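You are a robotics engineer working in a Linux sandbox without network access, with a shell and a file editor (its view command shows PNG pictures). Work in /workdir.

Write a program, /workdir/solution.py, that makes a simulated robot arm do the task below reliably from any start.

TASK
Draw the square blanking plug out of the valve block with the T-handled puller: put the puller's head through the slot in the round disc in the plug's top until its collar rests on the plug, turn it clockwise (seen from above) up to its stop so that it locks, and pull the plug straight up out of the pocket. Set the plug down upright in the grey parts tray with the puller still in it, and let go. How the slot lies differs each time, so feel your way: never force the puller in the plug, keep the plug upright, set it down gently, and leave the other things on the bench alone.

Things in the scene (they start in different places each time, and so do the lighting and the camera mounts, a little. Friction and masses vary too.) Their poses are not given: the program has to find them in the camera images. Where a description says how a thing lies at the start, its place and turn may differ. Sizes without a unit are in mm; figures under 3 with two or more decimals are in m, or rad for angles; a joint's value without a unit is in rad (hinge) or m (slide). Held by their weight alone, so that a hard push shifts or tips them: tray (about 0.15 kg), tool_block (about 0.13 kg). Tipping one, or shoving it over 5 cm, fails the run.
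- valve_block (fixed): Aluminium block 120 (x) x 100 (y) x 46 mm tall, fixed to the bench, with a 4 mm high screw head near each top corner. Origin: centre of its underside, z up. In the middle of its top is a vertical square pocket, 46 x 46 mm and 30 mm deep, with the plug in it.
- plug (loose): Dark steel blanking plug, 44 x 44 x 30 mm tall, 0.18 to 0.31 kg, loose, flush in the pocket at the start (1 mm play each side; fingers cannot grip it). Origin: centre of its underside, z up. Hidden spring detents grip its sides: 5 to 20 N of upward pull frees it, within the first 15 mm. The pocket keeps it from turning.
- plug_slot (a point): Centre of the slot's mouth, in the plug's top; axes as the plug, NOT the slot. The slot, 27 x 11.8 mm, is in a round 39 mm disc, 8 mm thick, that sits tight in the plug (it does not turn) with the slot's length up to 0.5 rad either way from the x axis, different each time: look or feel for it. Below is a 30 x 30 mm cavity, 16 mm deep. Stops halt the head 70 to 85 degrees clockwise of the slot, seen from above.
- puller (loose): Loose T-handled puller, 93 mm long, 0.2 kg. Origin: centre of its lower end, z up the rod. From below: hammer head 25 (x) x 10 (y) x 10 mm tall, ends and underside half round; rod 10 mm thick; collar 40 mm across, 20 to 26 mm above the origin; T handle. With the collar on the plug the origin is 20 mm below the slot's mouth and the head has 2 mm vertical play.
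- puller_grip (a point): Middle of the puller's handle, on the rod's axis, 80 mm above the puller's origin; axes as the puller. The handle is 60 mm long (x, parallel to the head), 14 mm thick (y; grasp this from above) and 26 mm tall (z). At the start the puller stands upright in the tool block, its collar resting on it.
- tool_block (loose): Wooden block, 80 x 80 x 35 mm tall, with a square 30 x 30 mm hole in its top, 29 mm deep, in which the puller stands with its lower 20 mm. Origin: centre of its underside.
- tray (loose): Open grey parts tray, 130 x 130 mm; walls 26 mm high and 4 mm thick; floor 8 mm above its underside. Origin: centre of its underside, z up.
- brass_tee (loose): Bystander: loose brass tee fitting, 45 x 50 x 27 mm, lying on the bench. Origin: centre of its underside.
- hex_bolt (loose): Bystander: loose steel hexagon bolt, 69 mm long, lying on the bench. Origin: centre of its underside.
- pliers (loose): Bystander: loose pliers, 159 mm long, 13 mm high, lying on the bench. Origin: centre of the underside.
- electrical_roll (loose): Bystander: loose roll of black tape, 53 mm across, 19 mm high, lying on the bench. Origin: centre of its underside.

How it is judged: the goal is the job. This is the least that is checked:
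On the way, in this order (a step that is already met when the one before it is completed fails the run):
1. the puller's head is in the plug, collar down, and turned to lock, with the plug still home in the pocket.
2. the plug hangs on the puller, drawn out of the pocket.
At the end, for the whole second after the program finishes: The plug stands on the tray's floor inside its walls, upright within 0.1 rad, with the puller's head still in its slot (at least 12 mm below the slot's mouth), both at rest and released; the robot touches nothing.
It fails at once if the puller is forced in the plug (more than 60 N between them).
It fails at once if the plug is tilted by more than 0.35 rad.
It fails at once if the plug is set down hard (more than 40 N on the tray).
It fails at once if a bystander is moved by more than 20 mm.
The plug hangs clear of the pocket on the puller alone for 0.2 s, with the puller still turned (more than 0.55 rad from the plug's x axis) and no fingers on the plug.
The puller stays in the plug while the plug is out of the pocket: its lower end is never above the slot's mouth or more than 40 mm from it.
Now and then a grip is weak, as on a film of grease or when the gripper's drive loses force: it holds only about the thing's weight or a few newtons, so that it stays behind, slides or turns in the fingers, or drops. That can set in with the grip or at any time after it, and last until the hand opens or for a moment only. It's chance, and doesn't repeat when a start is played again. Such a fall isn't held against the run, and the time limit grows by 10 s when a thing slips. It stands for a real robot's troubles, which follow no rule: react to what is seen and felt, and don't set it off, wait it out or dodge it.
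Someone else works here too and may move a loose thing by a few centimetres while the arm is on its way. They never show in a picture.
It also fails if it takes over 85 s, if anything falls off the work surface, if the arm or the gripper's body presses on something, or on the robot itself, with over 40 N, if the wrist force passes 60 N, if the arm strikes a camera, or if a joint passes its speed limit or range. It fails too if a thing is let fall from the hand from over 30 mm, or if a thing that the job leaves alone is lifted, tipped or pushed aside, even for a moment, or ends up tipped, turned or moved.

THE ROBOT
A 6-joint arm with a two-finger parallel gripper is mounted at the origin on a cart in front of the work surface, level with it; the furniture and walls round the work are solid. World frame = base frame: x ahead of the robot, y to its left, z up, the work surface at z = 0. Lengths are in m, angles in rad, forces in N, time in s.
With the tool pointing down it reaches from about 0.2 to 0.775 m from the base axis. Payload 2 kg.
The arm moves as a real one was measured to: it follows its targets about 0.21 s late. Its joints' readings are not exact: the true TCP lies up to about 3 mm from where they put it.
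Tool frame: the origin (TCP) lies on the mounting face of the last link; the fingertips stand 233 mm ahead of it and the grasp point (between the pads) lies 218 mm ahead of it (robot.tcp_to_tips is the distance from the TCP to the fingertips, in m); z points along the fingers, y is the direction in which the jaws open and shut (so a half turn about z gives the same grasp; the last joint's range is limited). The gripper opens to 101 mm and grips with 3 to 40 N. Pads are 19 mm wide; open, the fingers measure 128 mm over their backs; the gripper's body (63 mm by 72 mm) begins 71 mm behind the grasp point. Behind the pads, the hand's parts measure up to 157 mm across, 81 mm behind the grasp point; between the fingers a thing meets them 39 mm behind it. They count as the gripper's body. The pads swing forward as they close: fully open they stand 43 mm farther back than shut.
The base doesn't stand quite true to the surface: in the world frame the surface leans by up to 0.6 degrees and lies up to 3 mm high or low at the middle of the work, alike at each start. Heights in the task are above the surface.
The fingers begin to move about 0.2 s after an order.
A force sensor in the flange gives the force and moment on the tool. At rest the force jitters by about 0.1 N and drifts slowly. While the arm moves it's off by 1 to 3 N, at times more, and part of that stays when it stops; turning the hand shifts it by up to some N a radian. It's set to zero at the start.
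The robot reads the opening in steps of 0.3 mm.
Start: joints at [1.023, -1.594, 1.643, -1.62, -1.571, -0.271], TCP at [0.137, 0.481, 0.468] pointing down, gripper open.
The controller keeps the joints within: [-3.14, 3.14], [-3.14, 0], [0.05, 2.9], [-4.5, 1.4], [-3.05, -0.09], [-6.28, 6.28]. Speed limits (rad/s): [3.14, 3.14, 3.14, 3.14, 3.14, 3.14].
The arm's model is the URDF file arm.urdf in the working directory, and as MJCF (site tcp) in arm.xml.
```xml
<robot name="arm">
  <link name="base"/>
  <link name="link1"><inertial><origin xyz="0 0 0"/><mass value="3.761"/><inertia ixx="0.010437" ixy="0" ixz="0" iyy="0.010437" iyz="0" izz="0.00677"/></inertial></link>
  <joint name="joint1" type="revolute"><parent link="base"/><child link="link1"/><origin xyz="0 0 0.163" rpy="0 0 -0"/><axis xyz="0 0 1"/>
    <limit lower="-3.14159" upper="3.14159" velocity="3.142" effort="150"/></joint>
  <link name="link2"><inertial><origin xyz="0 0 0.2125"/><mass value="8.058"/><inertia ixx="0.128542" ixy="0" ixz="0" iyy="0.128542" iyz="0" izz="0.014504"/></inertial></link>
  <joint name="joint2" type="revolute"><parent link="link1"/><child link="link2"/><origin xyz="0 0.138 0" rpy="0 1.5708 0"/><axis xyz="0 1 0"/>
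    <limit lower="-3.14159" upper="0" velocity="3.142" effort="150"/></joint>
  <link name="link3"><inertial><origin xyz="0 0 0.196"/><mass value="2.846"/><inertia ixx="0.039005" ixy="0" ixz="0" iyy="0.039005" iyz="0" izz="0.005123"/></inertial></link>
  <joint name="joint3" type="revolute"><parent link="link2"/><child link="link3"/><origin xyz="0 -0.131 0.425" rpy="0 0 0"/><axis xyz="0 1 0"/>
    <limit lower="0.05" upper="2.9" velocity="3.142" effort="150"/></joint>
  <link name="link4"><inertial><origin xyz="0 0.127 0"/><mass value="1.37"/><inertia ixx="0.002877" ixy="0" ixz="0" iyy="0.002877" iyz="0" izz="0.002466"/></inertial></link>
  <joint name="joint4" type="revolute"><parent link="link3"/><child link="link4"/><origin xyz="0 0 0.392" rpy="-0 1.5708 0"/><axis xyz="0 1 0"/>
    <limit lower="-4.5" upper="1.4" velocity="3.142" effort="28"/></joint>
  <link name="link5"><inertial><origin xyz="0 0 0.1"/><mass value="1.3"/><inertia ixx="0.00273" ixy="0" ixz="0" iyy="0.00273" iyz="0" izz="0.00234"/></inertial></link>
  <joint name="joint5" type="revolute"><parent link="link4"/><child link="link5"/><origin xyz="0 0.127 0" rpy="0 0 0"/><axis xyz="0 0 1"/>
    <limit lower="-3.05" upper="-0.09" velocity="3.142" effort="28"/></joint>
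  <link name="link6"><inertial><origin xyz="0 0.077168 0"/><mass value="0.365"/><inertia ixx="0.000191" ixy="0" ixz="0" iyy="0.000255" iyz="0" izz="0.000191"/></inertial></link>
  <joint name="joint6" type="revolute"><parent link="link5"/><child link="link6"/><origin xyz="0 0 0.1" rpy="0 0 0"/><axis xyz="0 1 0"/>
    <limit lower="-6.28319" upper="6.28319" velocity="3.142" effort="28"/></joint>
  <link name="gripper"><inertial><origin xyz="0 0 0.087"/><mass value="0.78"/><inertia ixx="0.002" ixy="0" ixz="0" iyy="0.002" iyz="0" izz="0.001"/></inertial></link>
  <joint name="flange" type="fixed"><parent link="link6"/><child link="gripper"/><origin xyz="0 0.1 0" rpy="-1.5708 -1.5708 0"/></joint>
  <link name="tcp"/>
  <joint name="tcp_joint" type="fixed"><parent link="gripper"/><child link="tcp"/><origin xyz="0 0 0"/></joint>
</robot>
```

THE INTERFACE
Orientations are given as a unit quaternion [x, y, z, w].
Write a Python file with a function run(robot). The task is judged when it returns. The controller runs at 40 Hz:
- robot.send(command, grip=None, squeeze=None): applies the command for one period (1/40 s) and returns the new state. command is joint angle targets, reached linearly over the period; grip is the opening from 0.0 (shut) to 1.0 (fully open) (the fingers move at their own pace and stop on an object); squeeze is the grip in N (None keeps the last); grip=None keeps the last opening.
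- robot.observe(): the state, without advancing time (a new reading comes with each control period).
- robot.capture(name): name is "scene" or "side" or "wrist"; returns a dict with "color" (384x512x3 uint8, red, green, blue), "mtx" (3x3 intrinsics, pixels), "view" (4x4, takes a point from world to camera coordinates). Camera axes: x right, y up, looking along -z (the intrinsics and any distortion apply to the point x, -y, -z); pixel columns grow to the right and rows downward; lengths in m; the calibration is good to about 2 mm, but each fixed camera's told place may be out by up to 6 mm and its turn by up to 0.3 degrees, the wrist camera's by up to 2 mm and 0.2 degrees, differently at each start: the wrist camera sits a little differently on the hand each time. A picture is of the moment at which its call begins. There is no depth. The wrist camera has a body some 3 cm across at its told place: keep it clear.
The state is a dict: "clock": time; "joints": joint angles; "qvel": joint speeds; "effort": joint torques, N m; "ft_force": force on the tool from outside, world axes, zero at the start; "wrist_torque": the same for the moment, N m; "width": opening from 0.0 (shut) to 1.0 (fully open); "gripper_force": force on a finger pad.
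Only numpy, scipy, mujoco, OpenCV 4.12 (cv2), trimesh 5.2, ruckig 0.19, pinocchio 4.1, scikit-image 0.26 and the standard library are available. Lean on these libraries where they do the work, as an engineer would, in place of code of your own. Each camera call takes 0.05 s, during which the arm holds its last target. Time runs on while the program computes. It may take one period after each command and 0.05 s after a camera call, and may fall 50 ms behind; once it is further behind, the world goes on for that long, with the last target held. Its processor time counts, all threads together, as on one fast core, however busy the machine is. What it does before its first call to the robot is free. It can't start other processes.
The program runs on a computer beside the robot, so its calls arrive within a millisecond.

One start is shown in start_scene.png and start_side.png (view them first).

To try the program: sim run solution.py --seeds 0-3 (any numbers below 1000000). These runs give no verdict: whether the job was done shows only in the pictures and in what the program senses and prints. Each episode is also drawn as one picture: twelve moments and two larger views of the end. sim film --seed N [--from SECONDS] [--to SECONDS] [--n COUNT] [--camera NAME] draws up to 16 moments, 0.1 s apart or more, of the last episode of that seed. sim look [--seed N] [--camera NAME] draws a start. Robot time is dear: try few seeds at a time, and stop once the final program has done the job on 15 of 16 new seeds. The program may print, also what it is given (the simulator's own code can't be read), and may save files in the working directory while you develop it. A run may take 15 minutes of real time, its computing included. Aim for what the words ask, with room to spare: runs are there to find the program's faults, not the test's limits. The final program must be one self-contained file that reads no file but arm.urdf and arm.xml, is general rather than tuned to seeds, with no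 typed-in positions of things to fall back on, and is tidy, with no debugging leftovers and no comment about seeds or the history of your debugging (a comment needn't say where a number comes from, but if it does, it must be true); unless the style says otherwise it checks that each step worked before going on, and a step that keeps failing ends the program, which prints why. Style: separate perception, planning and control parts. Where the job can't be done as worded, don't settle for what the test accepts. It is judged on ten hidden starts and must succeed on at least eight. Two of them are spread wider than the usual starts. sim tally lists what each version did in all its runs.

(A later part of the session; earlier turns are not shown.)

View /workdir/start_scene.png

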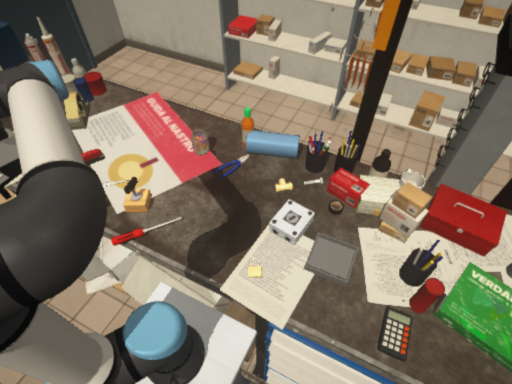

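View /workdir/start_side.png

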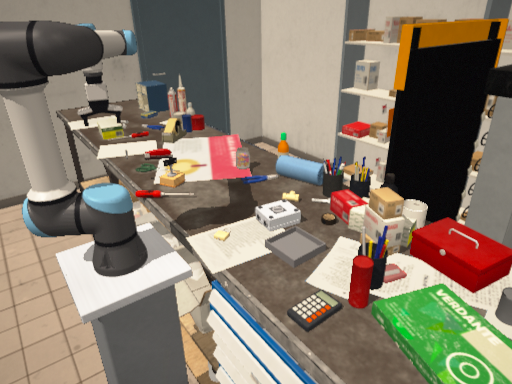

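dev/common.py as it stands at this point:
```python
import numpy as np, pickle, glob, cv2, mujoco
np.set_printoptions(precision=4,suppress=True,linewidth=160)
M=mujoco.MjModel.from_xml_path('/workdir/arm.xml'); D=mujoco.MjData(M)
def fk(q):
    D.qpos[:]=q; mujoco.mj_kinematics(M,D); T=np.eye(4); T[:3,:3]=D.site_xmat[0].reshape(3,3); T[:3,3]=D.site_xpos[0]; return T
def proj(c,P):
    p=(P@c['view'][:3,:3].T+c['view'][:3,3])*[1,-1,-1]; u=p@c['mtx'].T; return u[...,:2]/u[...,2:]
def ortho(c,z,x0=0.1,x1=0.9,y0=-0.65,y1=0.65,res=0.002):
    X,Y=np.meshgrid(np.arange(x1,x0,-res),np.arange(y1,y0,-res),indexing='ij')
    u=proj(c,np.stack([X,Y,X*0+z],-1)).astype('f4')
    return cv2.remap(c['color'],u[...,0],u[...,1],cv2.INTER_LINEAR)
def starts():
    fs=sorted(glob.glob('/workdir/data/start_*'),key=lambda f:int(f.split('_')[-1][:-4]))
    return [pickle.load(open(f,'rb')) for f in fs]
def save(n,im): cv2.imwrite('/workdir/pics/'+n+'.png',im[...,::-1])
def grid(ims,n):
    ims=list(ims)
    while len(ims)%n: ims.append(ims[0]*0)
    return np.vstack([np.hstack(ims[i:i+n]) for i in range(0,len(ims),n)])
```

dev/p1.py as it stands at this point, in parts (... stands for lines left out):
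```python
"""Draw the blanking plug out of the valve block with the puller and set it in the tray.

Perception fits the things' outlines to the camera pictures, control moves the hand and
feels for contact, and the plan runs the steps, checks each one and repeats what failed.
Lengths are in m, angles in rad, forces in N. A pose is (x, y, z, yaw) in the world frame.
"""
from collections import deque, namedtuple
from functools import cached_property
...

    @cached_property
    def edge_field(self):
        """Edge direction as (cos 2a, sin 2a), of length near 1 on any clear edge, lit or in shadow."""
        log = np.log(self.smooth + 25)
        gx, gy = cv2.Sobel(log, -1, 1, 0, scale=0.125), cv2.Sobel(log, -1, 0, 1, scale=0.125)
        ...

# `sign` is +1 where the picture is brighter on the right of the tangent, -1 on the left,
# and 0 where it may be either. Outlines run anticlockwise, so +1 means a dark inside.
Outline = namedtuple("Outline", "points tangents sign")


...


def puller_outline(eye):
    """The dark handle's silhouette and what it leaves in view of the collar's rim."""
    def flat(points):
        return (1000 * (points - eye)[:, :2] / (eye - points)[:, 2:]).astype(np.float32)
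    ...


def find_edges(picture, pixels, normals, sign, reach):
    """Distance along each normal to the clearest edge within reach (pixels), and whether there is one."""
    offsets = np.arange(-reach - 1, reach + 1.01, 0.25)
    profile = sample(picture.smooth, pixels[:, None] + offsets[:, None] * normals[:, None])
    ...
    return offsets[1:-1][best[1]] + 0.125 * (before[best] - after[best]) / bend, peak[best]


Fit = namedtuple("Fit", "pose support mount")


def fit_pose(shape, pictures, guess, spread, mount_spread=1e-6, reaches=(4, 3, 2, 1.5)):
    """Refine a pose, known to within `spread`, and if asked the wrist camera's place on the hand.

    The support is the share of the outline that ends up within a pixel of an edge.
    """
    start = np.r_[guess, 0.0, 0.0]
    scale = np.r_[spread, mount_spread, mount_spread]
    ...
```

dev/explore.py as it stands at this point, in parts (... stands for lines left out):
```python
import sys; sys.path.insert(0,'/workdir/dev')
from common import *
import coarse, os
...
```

```bash
cd /workdir; cat > solution.py <<'E'
"""Draw the blanking plug out of the valve block with the puller and set it in the tray.

Perception fits the things' outlines to the camera pictures, control moves the hand and
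feels for contact, and the plan runs the steps, checks each one and repeats what failed.
Lengths are in m, angles in rad, forces in N. A pose is (x, y, z, yaw, pitch, roll).
"""
from collections import deque, namedtuple
from functools import cached_property

import cv2
import mujoco
import numpy as np
import ruckig
from scipy.optimize import least_squares
from scipy.spatial.transform import Rotation

cv2.setNumThreads(1)

# ======================================================================================
# The things and the robot, as the task describes them
# ======================================================================================

VALVE_HALF, VALVE_TOP = (0.060, 0.050), 0.046
PLUG_HALF, PLUG_HEIGHT = 0.022, 0.030
DISC_RADIUS, SLOT_HALF, SLOT_RANGE = 0.0195, (0.0135, 0.0059), 0.5
STOP_MIN, STOP_MAX = np.radians(70), np.radians(85)
COLLAR_RADIUS, COLLAR_LOW, COLLAR_TOP = 0.020, 0.020, 0.026
HANDLE_HALF, HANDLE_Z, HEAD_PLAY = np.array([0.030, 0.007, 0.013]), 0.080, 0.002
BLOCK_HALF, BLOCK_TOP = 0.040, 0.035
TRAY_HALF, TRAY_INNER, TRAY_RIM, TRAY_FLOOR = 0.065, 0.061, 0.026, 0.008
GRASP_DEPTH, MAX_OPENING, REACH, PERIOD = 0.218, 0.101, (0.2, 0.775), 1 / 40

X, Y, Z, YAW, PITCH, ROLL = np.eye(6)


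class Failure(Exception):
    """The job cannot go on."""


class Retry(Exception):
    """A step went wrong in a way that a fresh look and a fresh grip may cure."""


def make_pose(x=0.0, y=0.0, z=0.0, yaw=0.0, pitch=0.0, roll=0.0):
    return np.array([x, y, z, yaw, pitch, roll], float)


def rotation(pose):
    return Rotation.from_euler("ZYX", pose[3:]).as_matrix()


def to_matrix(pose):
    matrix = np.eye(4)
    matrix[:3, :3], matrix[:3, 3] = rotation(pose), pose[:3]
    return matrix


def to_pose(matrix, near_yaw=0.0):
    yaw, pitch, roll = Rotation.from_matrix(matrix[:3, :3]).as_euler("ZYX")
    return make_pose(*matrix[:3, 3], nearest(yaw, near_yaw, 2 * np.pi), pitch, roll)


def placed(points, pose):
    """Points of a thing's own frame, in the frame that its pose is given in."""
    return points @ rotation(pose).T + pose[:3]


def nearest(angle, wanted, period=np.pi):
    """The angle, give or take whole periods, that lies nearest to the wanted one."""
    return wanted + (angle - wanted + period / 2) % period - period / 2


def apart(a, b):
    return np.hypot(*(a[:2] - b[:2]))


def steps(reach, step, axis):
    """Changes of pose along one axis, out to `reach` either way."""
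    count = round(reach / step)
    return np.arange(-count, count + 1)[:, None] * step * axis


def combined(a, b):
    return (a[:, None] + b).reshape(-1, 6)


def square_grid(reach, step):
    return combined(steps(reach, step, X), steps(reach, step, Y))


# ======================================================================================
# Perception
# ======================================================================================

class Picture:
    """A camera picture with its projection; for the wrist camera, also the hand's rotation."""

    def __init__(self, colour, intrinsics, view, hand=np.eye(3)):
        self.rgb = colour.astype(np.float32)
        self.hand = hand
        self.eye = -view[:3, :3].T @ view[:3, 3]
        self.matrix = intrinsics @ np.diag([1.0, -1.0, -1.0]) @ view[:3]

    def rays(self, points):
        return points @ self.matrix[:, :3].T + self.matrix[:, 3]

    def project(self, points):
        rays = self.rays(points)
        return rays[..., :2] / rays[..., 2:]

    @cached_property
    def smooth(self):
        return cv2.GaussianBlur(self.rgb, (0, 0), 0.7)

    @cached_property
    def edge_field(self):
        """Edge direction as (cos 2a, sin 2a), of length near 1 on any clear edge, lit or in shadow."""
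        log = np.log(self.smooth + 25)
        gx, gy = cv2.Sobel(log, -1, 1, 0, scale=0.125), cv2.Sobel(log, -1, 0, 1, scale=0.125)
        xx, yy, xy = (gx * gx).mean(2), (gy * gy).mean(2), (gx * gy).mean(2)
        return np.dstack([xx - yy, 2 * xy]) / (xx + yy + 0.04 ** 2)[..., None]

    @cached_property
    def grey(self):
        return self.rgb.mean(2)

    @cached_property
    def wood(self):
        """How much each pixel looks like the tool block's wood, from 0 to 1."""
        r, g, b = np.moveaxis(self.rgb, 2, 0)
        cues = ((r - b) / (r + 10) - 0.25) / 0.15, (r - g) / (r + 10) / 0.08, (g - b) / (r + 10) / 0.12, (r - 70) / 40
        return np.prod(np.clip(cues, 0, 1), axis=0)


def sample(image, pixels):
    pixels = pixels.astype(np.float32)
    return cv2.remap(image, pixels[..., 0], pixels[..., 1], cv2.INTER_LINEAR)


# ---- Outlines: points on a thing's visible edges, in its own frame --------------------

# Outlines run anticlockwise. `sign` is +1 for a dark inside, -1 for a bright one, 0 for either.
Outline = namedtuple("Outline", "points tangents sign")


def join(*outlines):
    return Outline(*(np.concatenate(part) for part in zip(*outlines)))


def select(outline, keep):
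    return Outline(*(part[keep] for part in outline))


def circle(radius, z, sign=0, count=48):
    angle = np.linspace(0, 2 * np.pi, count, endpoint=False)
    c, s = np.cos(angle), np.sin(angle)
    return Outline(np.c_[radius * c, radius * s, np.full(count, z)], np.c_[-s, c, 0 * s], np.full(count, sign))


def polygon(corners, spacing, sign, margin=0.0):
    sides = np.roll(corners, -1, 0) - corners
    lengths = np.linalg.norm(sides, axis=1)
    ends = np.cumsum(lengths)
    along = np.arange(spacing / 2, ends[-1], spacing)
    side = np.searchsorted(ends, along)
    share = margin + (1 - (ends[side] - along) / lengths[side]) * (1 - 2 * margin)
    return Outline(corners[side] + share[:, None] * sides[side], sides[side] / lengths[side, None],
                   np.full(len(side), sign))


def rectangle(half, z, spacing, sign=0):
    corners = np.c_[np.array([[1, 1], [-1, 1], [-1, -1], [1, -1]]) * half, np.full(4, z)]
    return polygon(corners, spacing, sign, margin=0.08)


def near_side(outline, eye):
    return select(outline, np.cross(outline.tangents, eye - outline.points)[:, 2] < 0)


def far_side(outline, eye):
    return select(outline, np.cross(outline.tangents, eye - outline.points)[:, 2] >= 0)


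def valve_outline(eye):
    """The block's top and the plug's disc. Origin: the slot's mouth."""
    return join(rectangle(VALVE_HALF, 0.0, 0.005), circle(DISC_RADIUS, 0.0, -1))


def slot_outline(eye):
    return rectangle(SLOT_HALF, 0.0, 0.0015, +1)


def plug_outline(eye):
    """The side of the plug that the puller does not hide. Origin: the slot's mouth."""
    top = rectangle(PLUG_HALF, 0.0, 0.003)
    return join(select(top, top.points @ eye > 0), near_side(rectangle(PLUG_HALF, -PLUG_HEIGHT, 0.003), eye))


def tray_outline(eye):
    return join(rectangle(TRAY_HALF, TRAY_RIM, 0.012), near_side(rectangle(TRAY_HALF, 0.0, 0.012), eye),
                *(far_side(rectangle(TRAY_INNER, z, 0.012), eye) for z in (TRAY_RIM, TRAY_FLOOR)))


def rounded_box(half, radii):
    rays = np.mgrid[:3, :3, :3].reshape(3, -1).T[1:]
    corner = half - radii + radii * rays / np.linalg.norm(rays, axis=1, keepdims=True)
    signs = np.mgrid[-1:2:2, -1:2:2, -1:2:2].reshape(3, -1).T
    return (signs[:, None] * corner).reshape(-1, 3)


HANDLE = rounded_box(HANDLE_HALF, np.array([0.005, 0.003, 0.005])) + [0, 0, HANDLE_Z]


def puller_outline(eye):
    """The dark handle's silhouette and what it leaves in view of the collar's rim."""
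    def flat(points):
        return (1000 * (points - eye)[:, :2] / (eye - points)[:, 2:]).astype(np.float32)

    hull = HANDLE[cv2.convexHull(flat(HANDLE), returnPoints=False)[:, 0]]
    collar = join(far_side(circle(COLLAR_RADIUS, COLLAR_TOP), eye), near_side(circle(COLLAR_RADIUS, COLLAR_LOW), eye))
    cover = flat(hull)
    clear = np.array([cv2.pointPolygonTest(cover, p.tolist(), True) < -6 for p in flat(collar.points)])
    return join(polygon(hull, 0.002, +1), select(collar, clear))


def held_outline(eye):
    """What the fingers leave in view of the puller; its x axis points to the camera's side."""
    outline = puller_outline(eye)
    x, _, z = outline.points.T
    return select(outline, np.where(z > COLLAR_TOP + 0.001, (x > 0.02) | (x < -0.024), x > -0.004))


def seen_outline(shape, picture, pose):
    """A shape's outline for this picture, with its pixels and their outward normals."""
    outline = shape((picture.eye - pose[:3]) @ rotation(pose))
    pixels = picture.project(placed(outline.points, pose))
    along = picture.project(placed(outline.points + 1e-4 * outline.tangents, pose)) - pixels
    along /= np.linalg.norm(along, axis=1, keepdims=True)
    return outline, pixels, np.c_[-along[:, 1], along[:, 0]]


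# ---- Matching outlines to pictures ----------------------------------------------------

Match = namedtuple("Match", "pose support")
Fit = namedtuple("Fit", "pose support mount")


def search_pose(shape, pictures, guess, shifts, turns):
    """The best of the poses guess + shift + turn, and its support (1: every edge is there)."""
    scores = np.zeros((len(turns), len(shifts)))
    for picture in pictures:
        moves = (shifts[:, :3] @ picture.matrix[:, :3].T).astype(np.float32)[:, None]
        for score, turn in zip(scores, turns):
            outline, _, normals = seen_outline(shape, picture, guess + turn)
            rays = picture.rays(placed(outline.points, guess + turn)).astype(np.float32) + moves
            field = sample(picture.edge_field, rays[..., :2] / rays[..., 2:])
            nx, ny = normals.T
            score += (field[..., 0] @ (nx * nx - ny * ny) + field[..., 1] @ (2 * nx * ny)) / len(nx)
    i, j = np.unravel_index(np.argmax(scores), scores.shape)
    return Match(guess + turns[i] + shifts[j], scores[i, j] / len(pictures))


def find_edges(picture, pixels, normals, sign, reach):
    """Distance along each normal to the clearest edge within reach (pixels), and whether there is one."""
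    offsets = np.arange(-reach - 1, reach + 1.01, 0.25)
    profile = sample(picture.smooth, pixels[:, None] + offsets[:, None] * normals[:, None])
    change = profile[:, 4:] - profile[:, :-4]
    strength = np.sqrt((change ** 2).mean(2)) * (sign[:, None] * change.sum(2) >= 0)
    before, here, after = strength[:, :-2], strength[:, 1:-1], strength[:, 2:]
    offsets, contrast = offsets[3:-3], here / (profile[:, 3:-3].mean(2) + 25)
    peak = (here > before) & (here >= after) & (contrast > 0.035)
    merit = peak * np.sqrt(contrast) * np.exp(-0.5 * (offsets / reach) ** 2)
    best = np.arange(len(pixels)), merit.argmax(1)
    bend = np.minimum(before[best] - 2 * here[best] + after[best], -1e-6)
    return offsets[best[1]] + 0.125 * (before[best] - after[best]) / bend, peak[best]


def fit_pose(shape, pictures, guess, spread, mount_spread=0.0, reaches=(4, 3, 2, 1.5)):
    """Refine a pose, known to within `spread`, and if asked the wrist camera's place on the hand.

    The support is the share of the outline that ends up within a pixel of an edge.
    """
    scale = np.diag(np.r_[spread, mount_spread, mount_spread, 0.0])
    scale = scale[:, scale.any(0)]

    def pose_for(picture, x):
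        change = scale @ x
        return guess + change[:6] - make_pose(*picture.hand @ change[6:])

    def misfit(x):
        return np.concatenate([((picture.project(placed(points, pose_for(picture, x))) - edges) * normals).sum(1)
                               for picture, points, edges, normals in matches])

    x = np.zeros(scale.shape[1])
    for reach in reaches:
        matches, total = [], 0
        for picture in pictures:
            outline, pixels, normals = seen_outline(shape, picture, pose_for(picture, x))
            offset, found = find_edges(picture, pixels, normals, outline.sign, reach)
            edges = pixels + offset[:, None] * normals
            matches.append((picture, outline.points[found], edges[found], normals[found]))
            total += len(pixels)
        x = least_squares(lambda x: np.r_[misfit(x), x], x, loss="soft_l1", f_scale=reach / 6, max_nfev=8).x
    change = scale @ x
    return Fit(guess + change[:6], np.sum(np.abs(misfit(x)) < 1.0) / total, change[6:])


# ---- Rough places, from a fixed camera ------------------------------------------------

class TopView:
    """A picture as seen from straight above, over the half plane ahead of the robot."""

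    STEP, SIZE = 0.003, 440

    def __init__(self, picture, yaw):
        self.picture, self.yaw = picture, yaw
        axes = rotation(yaw * YAW)[:2, :2] * self.STEP
        self.to_world = np.c_[axes, [np.mean(REACH), 0.0] - axes @ np.full(2, self.SIZE / 2)]

    def at_height(self, image, z):
        warp = self.picture.matrix @ np.r_[self.to_world, [[0, 0, z], [0, 0, 1]]]
        return cv2.warpPerspective(image, warp, (self.SIZE, self.SIZE), flags=cv2.INTER_LINEAR | cv2.WARP_INVERSE_MAP)

    def cells(self, length):
        return 2 * int(length / self.STEP / 2) + 1

    def mean(self, image, length, width):
        return cv2.blur(image, (self.cells(length), self.cells(width)))

    def frame_mean(self, image, inner, outer):
        small, large = self.cells(inner) ** 2, self.cells(outer) ** 2
        return (self.mean(image, outer, outer) * large - self.mean(image, inner, inner) * small) / (large - small)

    def peaks(self, score, z):
        """The local maxima of a score that lie within the arm's reach."""
        rows, columns = np.nonzero((score == cv2.dilate(score, np.ones((25, 25)))) & (score > 0.02))
        places = np.c_[columns, rows, np.ones(len(rows))] @ self.to_world.T
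        return [Match(make_pose(*place, z, self.yaw), value) for place, value in zip(places, score[rows, columns])
                if place[0] > REACH[0] and np.hypot(*place) < REACH[1]]


def valve_peaks(view):
    """A bright top with dark screws and a dark square round a bright disc."""
    x, y = np.abs(np.meshgrid(np.arange(-21, 22), np.arange(-18, 19))) * view.STEP
    pattern = np.where((x > VALVE_HALF[0]) | (y > VALVE_HALF[1]), 0.5, 1.0).astype(np.float32)
    pattern[np.maximum(x, y) < PLUG_HALF + 0.001] = 0.2
    pattern[np.hypot(x, y) < DISC_RADIUS] = 0.8
    pattern[np.hypot(x, y) < np.mean(SLOT_HALF)] = 0.4
    pattern[np.hypot(x - VALVE_HALF[0] + 0.012, y - VALVE_HALF[1] + 0.012) < 0.007] = 0.1
    score = cv2.matchTemplate(view.at_height(view.picture.grey, VALVE_TOP), cv2.GaussianBlur(pattern, (0, 0), 0.8),
                              cv2.TM_CCOEFF_NORMED)
    return view.peaks(np.pad(score, ((18, 18), (21, 21))), VALVE_TOP)


def puller_peaks(view):
    """A wooden square with something else in its middle and a dark handle above that."""
    wood = view.at_height(view.picture.wood, BLOCK_TOP)
    handle = view.mean(view.at_height(view.picture.grey, BLOCK_TOP - COLLAR_LOW + HANDLE_Z), 0.012, 0.012)
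    top = view.frame_mean(wood, 0.045, 2 * BLOCK_HALF - 0.005)
    score = top * (1 + np.clip(1 - handle / 120, 0, 1))
    score -= 0.7 * view.frame_mean(wood, 2 * BLOCK_HALF + 0.008, 0.115) + 0.5 * view.mean(wood, 0.027, 0.027)
    return view.peaks(score, BLOCK_TOP - COLLAR_LOW)


def tray_peaks(view):
    """A plain square floor that is brighter than the walls round it."""
    log = np.log(view.at_height(view.picture.grey, (TRAY_RIM + TRAY_FLOOR) / 2) + 8)
    floor = view.mean(log, 0.09, 0.09)
    mottle = np.sqrt(np.maximum(view.mean(log * log, 0.09, 0.09) - floor * floor, 0))
    wall = round(TRAY_INNER / view.STEP) + np.arange(-1, 3)
    sides = [floor - np.min([np.roll(strip, way * cells, axis) for cells in wall], axis=0)
             for axis, strip in enumerate((view.mean(log, 0.09, 0), view.mean(log, 0, 0.09))) for way in (1, -1)]
    sides = np.clip(sides, -0.3, 0.4)
    return view.peaks(0.25 * sides.min(0) + 0.75 * sides.mean(0) - 2 * mottle, 0.0)


def best_places(peaks, picture, period, turn_step, count):
    """The highest distinct peaks over all turns of a thing that repeats every `period` degrees."""
    found = [match for yaw in np.radians(np.arange(-period / 2, period / 2, turn_step))
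             for match in peaks(TopView(picture, yaw))]
    distinct = []
    for match in sorted(found, key=lambda match: -match.support):
        if len(distinct) < count and all(apart(match.pose, other.pose) > 0.06 for other in distinct):
            distinct.append(match)
    return distinct


def rough_valve(picture):
    return [match.pose for match in best_places(valve_peaks, picture, 180, 10, 2)]


def rough_puller(picture):
    return [match.pose for match in best_places(puller_peaks, picture, 90, 15, 3)]


def rough_tray(picture):
    ranked = []
    for place in best_places(tray_peaks, picture, 90, 7.5, 8):
        match = search_pose(tray_outline, [picture], place.pose, square_grid(0.012, 0.002), steps(0.16, 0.04, YAW))
        ranked.append((match.support + place.support, match.pose))
    return [pose for _, pose in sorted(ranked, key=lambda entry: -entry[0])[:3]]


# ---- Exact poses, from the wrist camera -----------------------------------------------

def find_valve(picture, guess):
    match = search_pose(valve_outline, [picture], guess, square_grid(0.018, 0.0012), steps(0.16, 0.02, YAW))
    fit = fit_pose(valve_outline, [picture], match.pose, make_pose(0.005, 0.005, 0.005, 0.05))
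    return fit.pose if fit.support > 0.65 else None


def calibrate_on_valve(pictures, guess):
    """The valve's pose and the error in the wrist camera's told place, from several turns of the hand."""
    return fit_pose(valve_outline, pictures, guess, make_pose(0.005, 0.005, 0.005, 0.05), 0.003, (7, 5, 3, 2, 1.5))


def find_slot(pictures, valve):
    match = search_pose(slot_outline, pictures, valve, np.zeros((1, 6)), steps(SLOT_RANGE + 0.1, 0.02, YAW))
    fit = fit_pose(slot_outline, pictures, match.pose, make_pose(2e-4, 2e-4, 0, 0.05), reaches=(2, 1.5))
    return fit.pose if fit.support > 0.6 else None


def find_puller(picture, guess, reach, turn_reach, heights=(0.0,)):
    """The standing puller near a guess, at one of the given heights above it."""
    turns = combined(steps(turn_reach, 0.08, YAW), np.outer(heights, Z))
    match = search_pose(puller_outline, [picture], guess, square_grid(reach, 0.0015), turns)
    fit = fit_pose(puller_outline, [picture], match.pose, make_pose(0.005, 0.005, 0.002, 0.1))
    return fit.pose if fit.support > 0.62 else None


def find_held_puller(picture, guess):
    """The puller's pose in the hand, where it can slide and swing between the pads."""
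    spread = make_pose(0.003, 0.0005, 0.003, 0.01, 0.01)
    fit = fit_pose(held_outline, [picture], guess, spread, reaches=(3, 2, 1.5))
    if fit.support < 0.8:
        swings = np.array([angle * PITCH - HANDLE_Z * np.sin(angle) * X for angle in np.linspace(-0.3, 0.3, 21)])
        slides = combined(steps(0.015, 0.0007, X), steps(0.021, 0.001, Z))
        match = search_pose(held_outline, [picture], -HANDLE_Z * Z - 0.006 * Z, slides, swings)
        moved = fit_pose(held_outline, [picture], match.pose, spread, reaches=(3, 2, 1.5))
        fit = moved if moved.support > fit.support + 0.1 else fit
    return fit.pose if fit.support > 0.5 else None


def find_plug(picture, puller):
    """The plug on the end of the puller."""
    guess = make_pose(*placed(np.array([0, 0, COLLAR_LOW - HEAD_PLAY / 2]), puller), puller[3])
    match = search_pose(plug_outline, [picture], guess, square_grid(0.003, 0.0006), steps(np.pi / 4, 0.04, YAW))
    return match.pose if match.support > 0.3 else None


def find_tray(picture, guess):
    match = search_pose(tray_outline, [picture], guess, square_grid(0.06, 0.002), steps(0.4, 0.04, YAW))
    fit = fit_pose(tray_outline, [picture], match.pose, make_pose(0.005, 0.005, 0.003, 0.05))
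    return fit.pose if fit.support > 0.5 else None


class Cameras:
    """Takes pictures, and keeps the wrist camera's place on the hand."""

    def __init__(self, robot, hand):
        self.robot = robot
        self.told_view = robot.capture("wrist")["view"] @ hand
        self.mount = np.zeros(3)

    def fixed(self, name):
        shot = self.robot.capture(name)
        return Picture(shot["color"], shot["mtx"], shot["view"])

    def shoot(self):
        return self.robot.capture("wrist")

    def in_hand(self, shot):
        return Picture(shot["color"], shot["mtx"], self.told_view @ to_matrix(make_pose(*-self.mount)))

    def in_world(self, shot):
        hand = np.linalg.inv(shot["view"]) @ self.told_view
        view = self.told_view @ to_matrix(make_pose(*-self.mount)) @ np.linalg.inv(hand)
        return Picture(shot["color"], shot["mtx"], view, hand[:3, :3])


# ======================================================================================
# Control
# ======================================================================================

class Kinematics:
    """The hand frame lies at the grasp point, with z up the fingers and x to the camera's side."""

    HAND = to_matrix(make_pose(z=GRASP_DEPTH, roll=np.pi))

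    def __init__(self):
        self.model = mujoco.MjModel.from_xml_path("arm.xml")
        self.data = mujoco.MjData(self.model)

    def forward(self, joints):
        self.data.qpos[:] = joints
        mujoco.mj_kinematics(self.model, self.data)
        tcp = np.eye(4)
        tcp[:3, :3], tcp[:3, 3] = self.data.site_xmat[0].reshape(3, 3), self.data.site_xpos[0]
        return tcp @ self.HAND

    def inverse(self, hand, joints):
        jacobian = np.zeros((6, 6))
        for _ in range(20):
            now = self.forward(joints)
            error = np.r_[hand[:3, 3] - now[:3, 3], Rotation.from_matrix(hand[:3, :3] @ now[:3, :3].T).as_rotvec()]
            if np.abs(error).max() < 1e-5:
                low, high = self.model.jnt_range.T
                if np.all((low + 0.03 < joints) & (joints < high - 0.03)):
                    return joints
                break
            mujoco.mj_comPos(self.model, self.data)
            mujoco.mj_jac(self.model, self.data, jacobian[:3], jacobian[3:], now[:3, 3], self.model.site_bodyid[0])
            joints = joints + np.linalg.solve(jacobian, error)
        raise Failure("a pose is out of the arm's reach")


class ForceSensor:
    """The wrench on the tool since the last tare, less the bias that turns with the hand."""

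    def __init__(self):
        self.recent = deque(maxlen=160)
        self.bias = np.zeros((2, 6))
        self.zero = np.zeros(6)

    def add(self, state, hand):
        self.recent.append(np.r_[hand[:2, 0], state["ft_force"], state["wrist_torque"]])

    def learn_bias(self):
        """Fit the bias to the last readings, which must be of a free turn of the hand."""
        rows = np.array(self.recent)
        self.bias = np.linalg.lstsq(np.c_[rows[:, :2], np.ones(len(rows))], rows[:, 2:], rcond=None)[0][:2]

    def wrench(self, count=2):
        row = np.mean(list(self.recent)[-count:], axis=0)
        return row[2:] - row[:2] @ self.bias - self.zero

    def tare(self):
        self.zero = self.zero + self.wrench(6)


class Arm:
    """Moves a tool frame: the hand frame itself, or the frame of the puller that it holds."""

    SPEED = np.array([0.35, 0.35, 0.25, 1.6, 0.8, 0.8])
    ACCELERATION = np.array([0.8, 0.8, 0.8, 4.0, 3.0, 3.0])
    JOINT_STEP = 2.5 * PERIOD
    BUMP_FORCE = 18.0
    YIELD_RATE = 0.0006  # m/s of sideways give for each N
    SQUEEZE = 40.0

    def __init__(self, robot):
        self.robot = robot
        self.kinematics = Kinematics()
        self.sensor = ForceSensor()
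        self.state = robot.observe()
        self.joints = np.array(self.state["joints"], float)
        self.hand = self.kinematics.forward(self.joints)
        self.tool = np.eye(4)
        self.target = to_pose(self.hand, np.pi)
        self.holding = False
        self.sensor.add(self.state, self.hand)

    @property
    def pose(self):
        return to_pose(self.hand @ self.tool, self.target[3])

    @property
    def opening(self):
        return self.state["width"] * MAX_OPENING

    def set_tool(self, pose_in_hand):
        tool = to_matrix(pose_in_hand)
        self.target = to_pose(to_matrix(self.target) @ np.linalg.inv(self.tool) @ tool, self.target[3])
        self.tool = tool

    def step(self, target, **gripper):
        """Command one period (more, if a joint would be too fast), and watch the grip."""
        joints = self.kinematics.inverse(to_matrix(target) @ np.linalg.inv(self.tool), self.joints)
        count = int(np.abs(joints - self.joints).max() / self.JOINT_STEP) + 1
        for command in np.linspace(self.joints, joints, count + 1)[1:]:
            self.state = self.robot.send(command, **gripper)
        self.joints, self.target = joints, np.array(target)
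        self.hand = self.kinematics.forward(self.state["joints"])
        self.sensor.add(self.state, self.hand)
        if self.holding and self.opening < HANDLE_HALF[1]:
            self.holding = False
            raise Retry("the puller slipped out of the fingers")

    def wait(self, seconds, **gripper):
        for _ in range(round(seconds / PERIOD)):
            self.step(self.target, **gripper)

    def halt(self):
        """Stop where the arm is, which also takes the load off a contact."""
        self.step(self.pose)

    def move(self, goal, settle=0.001, pace=1.0):
        """Go straight to a pose through free space, and wait until it is within `settle`."""
        plan = ruckig.InputParameter(6)
        plan.current_position, plan.target_position = self.target.tolist(), goal.tolist()
        plan.max_velocity, plan.max_acceleration = (pace * self.SPEED).tolist(), (pace * self.ACCELERATION).tolist()
        plan.max_jerk = (8 * pace * self.ACCELERATION).tolist()
        plan.synchronization = ruckig.Synchronization.Phase
        path = ruckig.Trajectory(6)
        ruckig.Ruckig(6).calculate(plan, path)
        before = self.sensor.wrench(4)
        for time in np.arange(PERIOD, path.duration + 1.0, PERIOD):
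            self.step(np.array(path.at_time(min(time, path.duration))[0]))
            if np.linalg.norm((self.sensor.wrench() - before)[:3]) > self.BUMP_FORCE:
                self.halt()
                raise Retry("the hand bumped into something")
            error = np.abs(self.pose - goal)
            if time >= path.duration and max(error[:3].max(), 0.1 * error[3:].max()) < settle:
                break

    def move_to_height(self, z, **options):
        self.move(self.target + (z - self.target[2]) * Z, **options)

    def feel(self, velocity):
        """Move for one period while giving way sideways; returns the wrench.

        The side force comes from the moment at the flange, which is far less noisy.
        """
        wrench = self.sensor.wrench()
        side = np.array([-wrench[4], wrench[3]]) / (GRASP_DEPTH + HANDLE_Z - COLLAR_LOW / 2)
        side = np.clip(side - np.clip(side, -0.3, 0.3), -6, 6)
        self.step(self.target + PERIOD * (velocity + make_pose(*self.YIELD_RATE * side)))
        return self.sensor.wrench()

    def feel_down(self, z, speed, force):
        """Go down to a height; stop and return True if a force is met on the way."""
        while self.target[2] > z:
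            if self.feel(-speed * Z)[2] > force:
                self.halt()
                return True
        return False

    def close(self):
        """Close the fingers; returns whether they hold something as thick as the handle."""
        self.wait(0.3, grip=0.0, squeeze=self.SQUEEZE)
        for _ in range(10):
            before = self.opening
            self.wait(0.15)
            if abs(self.opening - before) < 0.0005:
                break
        self.holding = abs(self.opening - 2 * HANDLE_HALF[1]) < 0.003
        return self.holding

    def open(self, opening):
        self.holding = False
        self.set_tool(np.zeros(6))
        self.step(self.target, grip=opening / MAX_OPENING)
        for _ in range(60):
            if abs(self.opening - opening) < 0.003:
                return
            self.step(self.target)
        raise Failure("the fingers do not open")


# ======================================================================================
# Plan
# ======================================================================================

class Job:
    """The steps of the job, and what is known about the things."""

    CAMERA_IN = np.pi  # the hand's yaw with the camera on the robot's side, away from the clutter
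    LOOK_HEIGHT = 0.17  # of the grasp point; the open fingers pass over the standing puller
    CLEARANCE = 0.016  # over the valve's top, for what is carried
    OPENING = 0.06
    TOUCH_FORCE, STOP_TORQUE, PULL_LIMIT = 5.0, 0.12, 38.0
    ATTEMPTS = 5

    def __init__(self, robot):
        self.arm = Arm(robot)
        self.cameras = Cameras(robot, self.arm.hand)
        self.overview = self.cameras.fixed("scene")
        self.valve = self.slot = self.puller = self.tray = self.stand = None
        self.drawn = False

    def do(self):
        self.measure_slot()
        self.search_puller()
        for _ in range(self.ATTEMPTS):
            try:
                self.move_plug_to_tray()
                return
            except Retry as trouble:
                print(f"{self.arm.state['clock']:.1f} s: {trouble}; taking a fresh grip")
                self.recover()
        raise Failure(f"still not done after {self.ATTEMPTS} grips")

    def move_plug_to_tray(self):
        """Do what is left of the job, starting from wherever the puller stands."""
        self.grasp_puller()
        if not self.drawn and not self.in_pocket(self.puller):
            self.carry_to_slot()
            self.insert()
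        if self.in_pocket(self.puller):
            self.lock()
            self.draw()
        self.carry_to_tray()
        self.set_down()
        self.let_go()

    # ---- Looking ----------------------------------------------------------------------

    @property
    def bench(self):
        return self.slot[2] - VALVE_TOP

    def in_pocket(self, puller):
        return apart(puller, self.slot) < 0.008 and puller[2] < self.slot[2] + PLUG_HEIGHT - COLLAR_LOW - 0.004

    def picture(self):
        return self.cameras.in_world(self.cameras.shoot())

    def hover(self, place, yaw, height=LOOK_HEIGHT):
        self.arm.move(make_pose(*place[:2], height, yaw))

    def candidates(self, rough):
        """Likely places of a thing: from the first overview, then from fresh pictures."""
        yield from rough(self.overview)
        for name in ("scene", "side"):
            yield from rough(self.cameras.fixed(name))[:2]

    def measure_slot(self):
        """Turn the hand over the valve, to find the slot and to calibrate camera and force sensor."""
        for guess in self.candidates(rough_valve):
            self.hover(guess, self.CAMERA_IN - np.pi / 2)
            shots = [self.cameras.shoot()]
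            valve = find_valve(self.cameras.in_world(shots[0]), guess)
            if valve is not None:
                break
        else:
            raise Failure("the valve block was not found")
        for yaw in (self.CAMERA_IN, self.CAMERA_IN + 1.2):
            self.hover(valve, yaw, height=0.14)
            shots.append(self.cameras.shoot())
        self.arm.sensor.learn_bias()
        self.valve, _, self.cameras.mount = calibrate_on_valve([self.cameras.in_world(s) for s in shots], valve)
        self.slot = find_slot([self.cameras.in_world(s) for s in shots], self.valve)
        if self.slot is None:
            raise Failure("the slot was not found in the plug")
        self.arm.move_to_height(self.LOOK_HEIGHT, settle=0.02)

    def search_puller(self):
        for guess in self.candidates(rough_puller):
            self.hover(guess, self.CAMERA_IN)
            self.puller = self.stand = find_puller(self.picture(), guess + self.bench * Z, 0.06, np.pi / 2)
            if self.puller is not None:
                return
        raise Failure("the puller was not found")

    def track_puller(self):
        """Look at the standing puller again; returns how far it is from where it was."""
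        picture = self.picture()
        for reach, turn_reach in ((0.003, 0.08), (0.06, np.pi / 2)):
            seen = find_puller(picture, self.puller, reach, turn_reach)
            if seen is not None:
                shift = apart(seen, self.puller) + HANDLE_HALF[0] * abs(seen[3] - self.puller[3])
                self.puller = seen
                return shift
        raise Retry("the puller is not where it was")

    def check_hold(self):
        """Measure how the puller sits in the hand, and steer by that; returns how far it has slid."""
        before = to_pose(self.arm.tool)
        hold = find_held_puller(self.cameras.in_hand(self.cameras.shoot()), before)
        if hold is None:
            raise Retry("the puller is not seen in the hand")
        self.arm.set_tool(hold)
        return np.linalg.norm((hold - before)[:3])

    # ---- Steps ------------------------------------------------------------------------

    def grasp_puller(self):
        """Come down on the handle, looking again at each stop in case it has been moved."""
        self.arm.step(self.arm.target, grip=self.OPENING / MAX_OPENING)
        for above in (0.04, 0.0):
            for _ in range(4):
                self.puller[3] = nearest(self.puller[3], self.CAMERA_IN)
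                self.arm.move(self.puller + (HANDLE_Z + above - 0.001) * Z)
                shift = self.track_puller()
                if shift < 0.002:
                    break
                if shift > 0.015 and not above:
                    raise Retry("the puller was moved")
            else:
                raise Retry("the puller does not keep still")
        self.arm.wait(0.1)
        self.arm.sensor.tare()
        if not self.arm.close():
            raise Retry("the fingers missed the handle")
        self.arm.halt()
        self.arm.set_tool((self.puller[2] - self.arm.pose[2]) * Z)

    def carry_to_slot(self):
        arm = self.arm
        self.stand = self.puller.copy()
        arm.move_to_height(self.puller[2] + 0.010, settle=0.002)
        if self.check_hold() > 0.004:
            raise Retry("the puller slid in the fingers")
        height = self.slot[2] + self.CLEARANCE
        arm.move_to_height(height, settle=0.015)
        arm.move(make_pose(*self.slot[:2], height, nearest(self.slot[3], self.CAMERA_IN)), settle=0.003)

    def insert(self):
        """Feel the head into the slot until the collar rests; if it catches, try a little to the side."""
        arm = self.arm
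        mouth = make_pose(*self.slot[:3], nearest(self.slot[3], self.CAMERA_IN))
        seat = mouth[2] - COLLAR_LOW
        for dx, dy in ((0, 0), (0, 0), (1, 0), (-1, 0), (0, 1), (0, -1)):
            self.check_hold()
            arm.move(make_pose(*placed(0.0015 * np.array([dx, dy, 4.0]), mouth), mouth[3]), settle=0.0005)
            arm.wait(0.1)
            arm.sensor.tare()
            touched = (arm.feel_down(mouth[2] - 0.006, 0.008, self.TOUCH_FORCE)
                       or arm.feel_down(seat + 0.005, 0.012, self.TOUCH_FORCE)
                       or arm.feel_down(seat - 0.005, 0.004, self.TOUCH_FORCE))
            self.check_hold()
            self.puller = arm.pose
            if self.puller[2] < seat + 0.005:
                if not touched:
                    raise Retry("the collar's rest was not felt")
                return
            arm.move_to_height(mouth[2] + 0.006)
        raise Failure("the head does not go into the slot")

    def lock(self):
        """Turn clockwise until the stop is felt, then ease off so that the plug is not wedged."""
        arm = self.arm
        start = nearest(self.slot[3], arm.target[3] + STOP_MIN / 2)
        while True:
            turned = start - arm.target[3]
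            if turned > STOP_MAX + 0.25 or arm.opening > 2 * HANDLE_HALF[1] + 0.002:
                raise Retry("the handle turned in the fingers")
            if arm.feel(-(0.7 if turned < STOP_MIN - 0.05 else 0.15) * YAW)[5] > self.STOP_TORQUE:
                break
        arm.halt()
        if start - arm.target[3] < STOP_MIN - 0.1:
            raise Retry("the puller jammed short of its stop")
        for _ in range(16):
            arm.feel(0.08 * YAW)
        self.puller = arm.pose

    def draw(self):
        """Pull straight up: slowly through the detents, where the grip is checked, then clear."""
        arm = self.arm
        home = self.slot[2] - COLLAR_LOW + HEAD_PLAY
        for height, speed in ((0.017, 0.012), (PLUG_HEIGHT + 0.004, 0.025)):
            while arm.target[2] < home + height:
                if -arm.feel(speed * Z)[2] > self.PULL_LIMIT:
                    arm.halt()
                    raise Retry("the plug is stuck")
            if self.check_hold() > 0.004 and self.in_pocket(arm.pose):
                raise Retry("the puller slid in the fingers")
        self.drawn = True

    def carry_to_tray(self):
        arm = self.arm
        height = self.slot[2] + self.CLEARANCE + PLUG_HEIGHT - COLLAR_LOW
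        arm.move_to_height(height, settle=0.004)
        self.check_hold()
        if find_plug(self.picture(), arm.pose) is None:
            raise Retry("the plug is not seen on the puller")
        for guess in [self.tray] if self.tray is not None else self.tray_places:
            arm.move(make_pose(*guess[:2], height, arm.target[3]), settle=0.003)
            self.tray = find_tray(self.picture(), make_pose(*guess[:2], self.bench, guess[3]))
            if self.tray is not None:
                return
        raise Failure("the tray was not found")

    def set_down(self):
        """Lower the plug in the middle of the tray until the collar comes to rest on it."""
        arm = self.arm
        for _ in range(4):
            self.check_hold()
            rest = self.tray[2] + TRAY_FLOOR + PLUG_HEIGHT - COLLAR_LOW
            arm.move(make_pose(*self.tray[:2], rest + TRAY_RIM - TRAY_FLOOR + 0.012, arm.target[3]), settle=0.002)
            seen = find_tray(self.picture(), self.tray)
            if seen is None or apart(seen, self.tray) < 0.01:
                break
            self.tray = seen
        self.check_hold()
        arm.move_to_height(rest + HEAD_PLAY + 0.007, pace=0.4)
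        arm.sensor.tare()
        arm.feel_down(rest - 0.007, 0.004, self.TOUCH_FORCE + 1)
        arm.wait(0.3)
        self.puller = arm.pose

    def let_go(self):
        """Open, rise, and check that the puller stands in the plug, well inside the tray."""
        self.arm.open(self.OPENING)
        self.arm.move_to_height(self.LOOK_HEIGHT)
        self.track_puller()
        picture = self.picture()
        tray = find_tray(picture, self.tray)
        self.tray = self.tray if tray is None else tray
        if not self.in_tray(self.puller):
            raise Retry("the plug does not stand in the tray")

    def in_tray(self, puller):
        x, y, z = (puller - self.tray)[:3] @ rotation(self.tray)
        return max(abs(x), abs(y)) < TRAY_INNER - PLUG_HALF and z < TRAY_RIM + PLUG_HEIGHT - COLLAR_LOW - 0.008

    def recover(self):
        """Set down what is still held, let go, and find the puller again."""
        arm = self.arm
        last = arm.pose
        if arm.holding:
            try:
                arm.wait(0.3)
                arm.sensor.tare()
                arm.feel_down(self.puller[2] - 0.003, 0.008, self.TOUCH_FORCE)
                arm.wait(0.3)
            except Retry as trouble:
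                print(trouble)
        arm.open(self.OPENING)
        arm.move_to_height(self.LOOK_HEIGHT)
        guess = make_pose(*last[:2], self.bench, last[3])
        self.puller = find_puller(self.picture(), guess, 0.05, np.pi / 2, (0.012, 0.026, 0.040, 0.056))
        if self.puller is None:
            raise Failure("the puller is not standing anywhere in sight")


def run(robot):
    job = Job(robot)
    try:
        job.tray_places = job.candidates(rough_tray)
        job.do()
        print("Done: the plug stands in the tray with the puller in it.")
    except (Failure, Retry) as reason:
        print(f"Stopped: {reason}.")
E
cat > dev/off.py <<'E'
import sys; sys.path.insert(0,'/workdir'); sys.path.insert(0,'/workdir/dev')
from common import *
import solution as S, time, os
os.chdir('/workdir')
def draw(p,shape,pose,h=90,n=480):
    o,px,nr=S.seen_outline(shape,p,pose); c=px.mean(0); k=n/2/h
    im=cv2.warpAffine((255*(p.rgb/255)**.6).astype('u1'),np.array([[k,0,n/2-k*c[0]],[0,k,n/2-k*c[1]]]),(n,n),flags=cv2.INTER_CUBIC)
    for u,m in zip((px-c)*k+n/2,nr): cv2.circle(im,tuple(u.round().astype(int).tolist()),1,(0,255,0),-1)
    return im
def cams(c,m):
    C=S.Cameras.__new__(S.Cameras); C.told_view=c['view']@fk(c['state']['joints'])@S.Kinematics.HAND; C.mount=m; return C
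E
cat > dev/t2.py <<'E'
from off import *
for s in starts():
    c=s['scene']; p=S.Picture(c['color'],c['mtx'],c['view']); t=time.time()
    r=[]
    for place in S.best_places(S.tray_peaks,p,90,7.5,8):
        m=S.search_pose(S.tray_outline,[p],place.pose,S.square_grid(.012,.002),S.steps(.16,.04,S.YAW)); r.append((m.support+place.support,place.support,*m.pose[:2]))
    r.sort(reverse=True)
    print('T',np.round(r[:2],2).tolist(),'P',[np.r_[m.support,m.pose[:2]].round(2).tolist() for m in S.best_places(S.puller_peaks,p,90,15,2)],'V',[round(float(m.support),2) for m in S.best_places(S.valve_peaks,p,180,10,2)],'%.2f'%(time.time()-t))
e=pickle.load(open(sorted(glob.glob('data/c_*'))[-1],'rb')); C=cams(e['shots'][0],e['m']); ims=[]
for c in e['shots'][3:-1]:
    p=C.in_hand(c); t=time.time(); f=S.fit_pose(S.held_outline,[p],-.08*S.Z,S.make_pose(0.003, 0.0005, 0.003, 0.01, 0.01),reaches=(3,2,1.5)); print(c['tag'],f.pose*1e3,f.support,time.time()-t); ims.append(draw(p,S.held_outline,f.pose,100))
    pu=S.to_pose(fk(c['state']['joints'])@S.Kinematics.HAND@S.to_matrix(f.pose)); w=C.in_world(c)
    g=S.make_pose(*S.placed(np.array([0,0,.019]),pu),pu[3]); m=S.search_pose(S.plug_outline,[w],g,S.square_grid(.003,.0006),S.steps(np.pi/4,.04,S.YAW)); print('   plug',m.support)
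ims.append(draw(w,S.plug_outline,m.pose))
save('o',grid(ims,3))
E
python3 dev/t2.py
```

View /workdir/pics/o.png

```text
T [[1.26, 0.39, 0.48, 0.35], [0.64, 0.15, 0.53, -0.41]] P [[1.3, 0.48, -0.35], [0.37, 0.29, -0.54]] V [0.82, 0.39] 0.30
T [[1.15, 0.38, 0.43, -0.21], [0.51, 0.11, 0.31, -0.17]] P [[1.31, 0.41, 0.28], [0.33, 0.28, -0.54]] V [0.77, 0.34] 0.30
T [[1.17, 0.39, 0.35, -0.32], [0.53, 0.25, 0.54, -0.39]] P [[1.6, 0.45, 0.33], [0.37, 0.39, 0.6]] V [0.86, 0.37] 0.28
T [[1.25, 0.39, 0.45, 0.22], [0.52, 0.1, 0.39, -0.1]] P [[1.3, 0.51, -0.15], [0.4, 0.69, -0.07]] V [0.85, 0.36] 0.29
T [[1.25, 0.39, 0.48, -0.35], [0.53, 0.11, 0.39, -0.1]] P [[1.52, 0.55, 0.38], [0.5, 0.7, -0.07]] V [0.77, 0.38] 0.30
T [[1.06, 0.27, 0.47, -0.3], [0.57, 0.28, 0.53, -0.41]] P [[1.57, 0.52, 0.32], [0.36, 0.4, 0.59]] V [0.85, 0.34] 0.27
T [[0.98, 0.3, 0.5, -0.17], [0.5, 0.15, 0.25, 0.71]] P [[1.24, 0.41, 0.32], [0.39, 0.4, 0.6]] V [0.82, 0.37] 0.28
T [[1.29, 0.39, 0.44, 0.26], [0.53, 0.26, 0.54, -0.4]] P [[1.38, 0.49, -0.17], [0.46, 0.38, 0.56]] V [0.85, 0.35] 0.29
T [[1.13, 0.35, 0.43, -0.22], [0.54, 0.15, 0.4, -0.1]] P [[1.13, 0.47, 0.17], [0.6, 0.68, 0.06]] V [0.85, 0.34] 0.27
T [[1.24, 0.38, 0.33, -0.33], [0.52, 0.26, 0.54, -0.39]] P [[1.44, 0.47, 0.3], [0.49, 0.38, 0.57]] V [0.84, 0.36] 0.29
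T [[1.2, 0.38, 0.45, 0.32], [0.57, 0.1, 0.4, -0.09]] P [[1.18, 0.41, -0.2], [0.36, 0.29, -0.54]] V [0.87, 0.35] 0.29
T [[1.09, 0.34, 0.46, 0.31], [0.51, 0.25, 0.54, -0.4]] P [[1.51, 0.42, -0.23], [0.43, 0.68, 0.35]] V [0.79, 0.42] 0.28
T [[1.24, 0.39, 0.45, 0.22], [0.53, 0.28, 0.55, -0.4]] P [[1.59, 0.58, -0.2], [0.5, 0.6, -0.26]] V [0.89, 0.36] 0.28
T [[1.26, 0.39, 0.44, 0.27], [0.52, 0.25, 0.55, -0.4]] P [[1.5, 0.54, -0.12], [0.42, 0.51, -0.18]] V [0.83, 0.34] 0.29
T [[1.21, 0.39, 0.55, 0.39], [0.46, 0.18, 0.55, -0.39]] P [[1.34, 0.57, -0.19], [0.4, 0.53, -0.15]] V [0.89, 0.37] 0.30
T [[1.32, 0.39, 0.47, 0.3], [0.54, 0.27, 0.54, -0.4]] P [[1.35, 0.39, -0.23], [0.42, 0.41, 0.58]] V [0.78, 0.34] 0.28
T [[1.3, 0.39, 0.53, 0.38], [0.58, 0.1, 0.4, -0.1]] P [[1.38, 0.4, -0.2], [0.41, 0.4, 0.59]] V [0.74, 0.42] 0.28
T [[1.22, 0.39, 0.44, 0.24], [0.49, 0.1, 0.35, 0.45]] P [[1.37, 0.47, -0.37], [0.58, 0.7, -0.02]] V [0.81, 0.36] 0.27
T [[1.25, 0.39, 0.49, 0.38], [0.52, 0.14, 0.61, 0.31]] P [[1.25, 0.44, -0.28], [0.37, 0.45, 0.43]] V [0.86, 0.37] 0.28
T [[1.16, 0.39, 0.46, 0.16], [0.52, 0.24, 0.54, -0.39]] P [[1.42, 0.43, -0.13], [0.43, 0.68, 0.35]] V [0.85, 0.35] 0.29
pre [ -0.1986  -0.1407 -79.5943   0.5707   7.9453   0.    ] 0.9154929577464789 0.012109518051147461
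   plug 0.21216649307218133
held [ -0.1175   0.1444 -79.4784  -0.5962  11.2872   0.    ] 0.9295774647887324 0.010419130325317383
   plug 0.1932643873494693
held [ -0.0916   0.1362 -79.4687  -1.0682  10.9223   0.    ] 0.9014084507042254 0.010920286178588867
   plug 0.2616309352542761
hover [ -0.0766   0.087  -79.3459   1.9283  11.4271   0.    ] 0.8591549295774648 0.011585474014282227
   plug 0.6326425472188943
in [ -3.0012   0.088  -80.0635   0.1961  43.7646   0.    ] 0.7945205479452054 0.012387514114379883
   plug 0.6392950149792661
turned [ -0.355    0.0562 -79.6403   1.682   13.2647   0.    ] 0.7464788732394366 0.013191699981689453
   plug 0.651832640287711
out [ -2.8714   0.1163 -80.3175  -0.5134  41.0978   0.    ] 0.9315068493150684 0.012106180191040039
   plug 0.8984121824242455
tray [  0.5794   0.0622 -79.8243   1.4815   1.1211   0.    ] 0.9154929577464789 0.011354446411132812
   plug 0.7674316616210805
```

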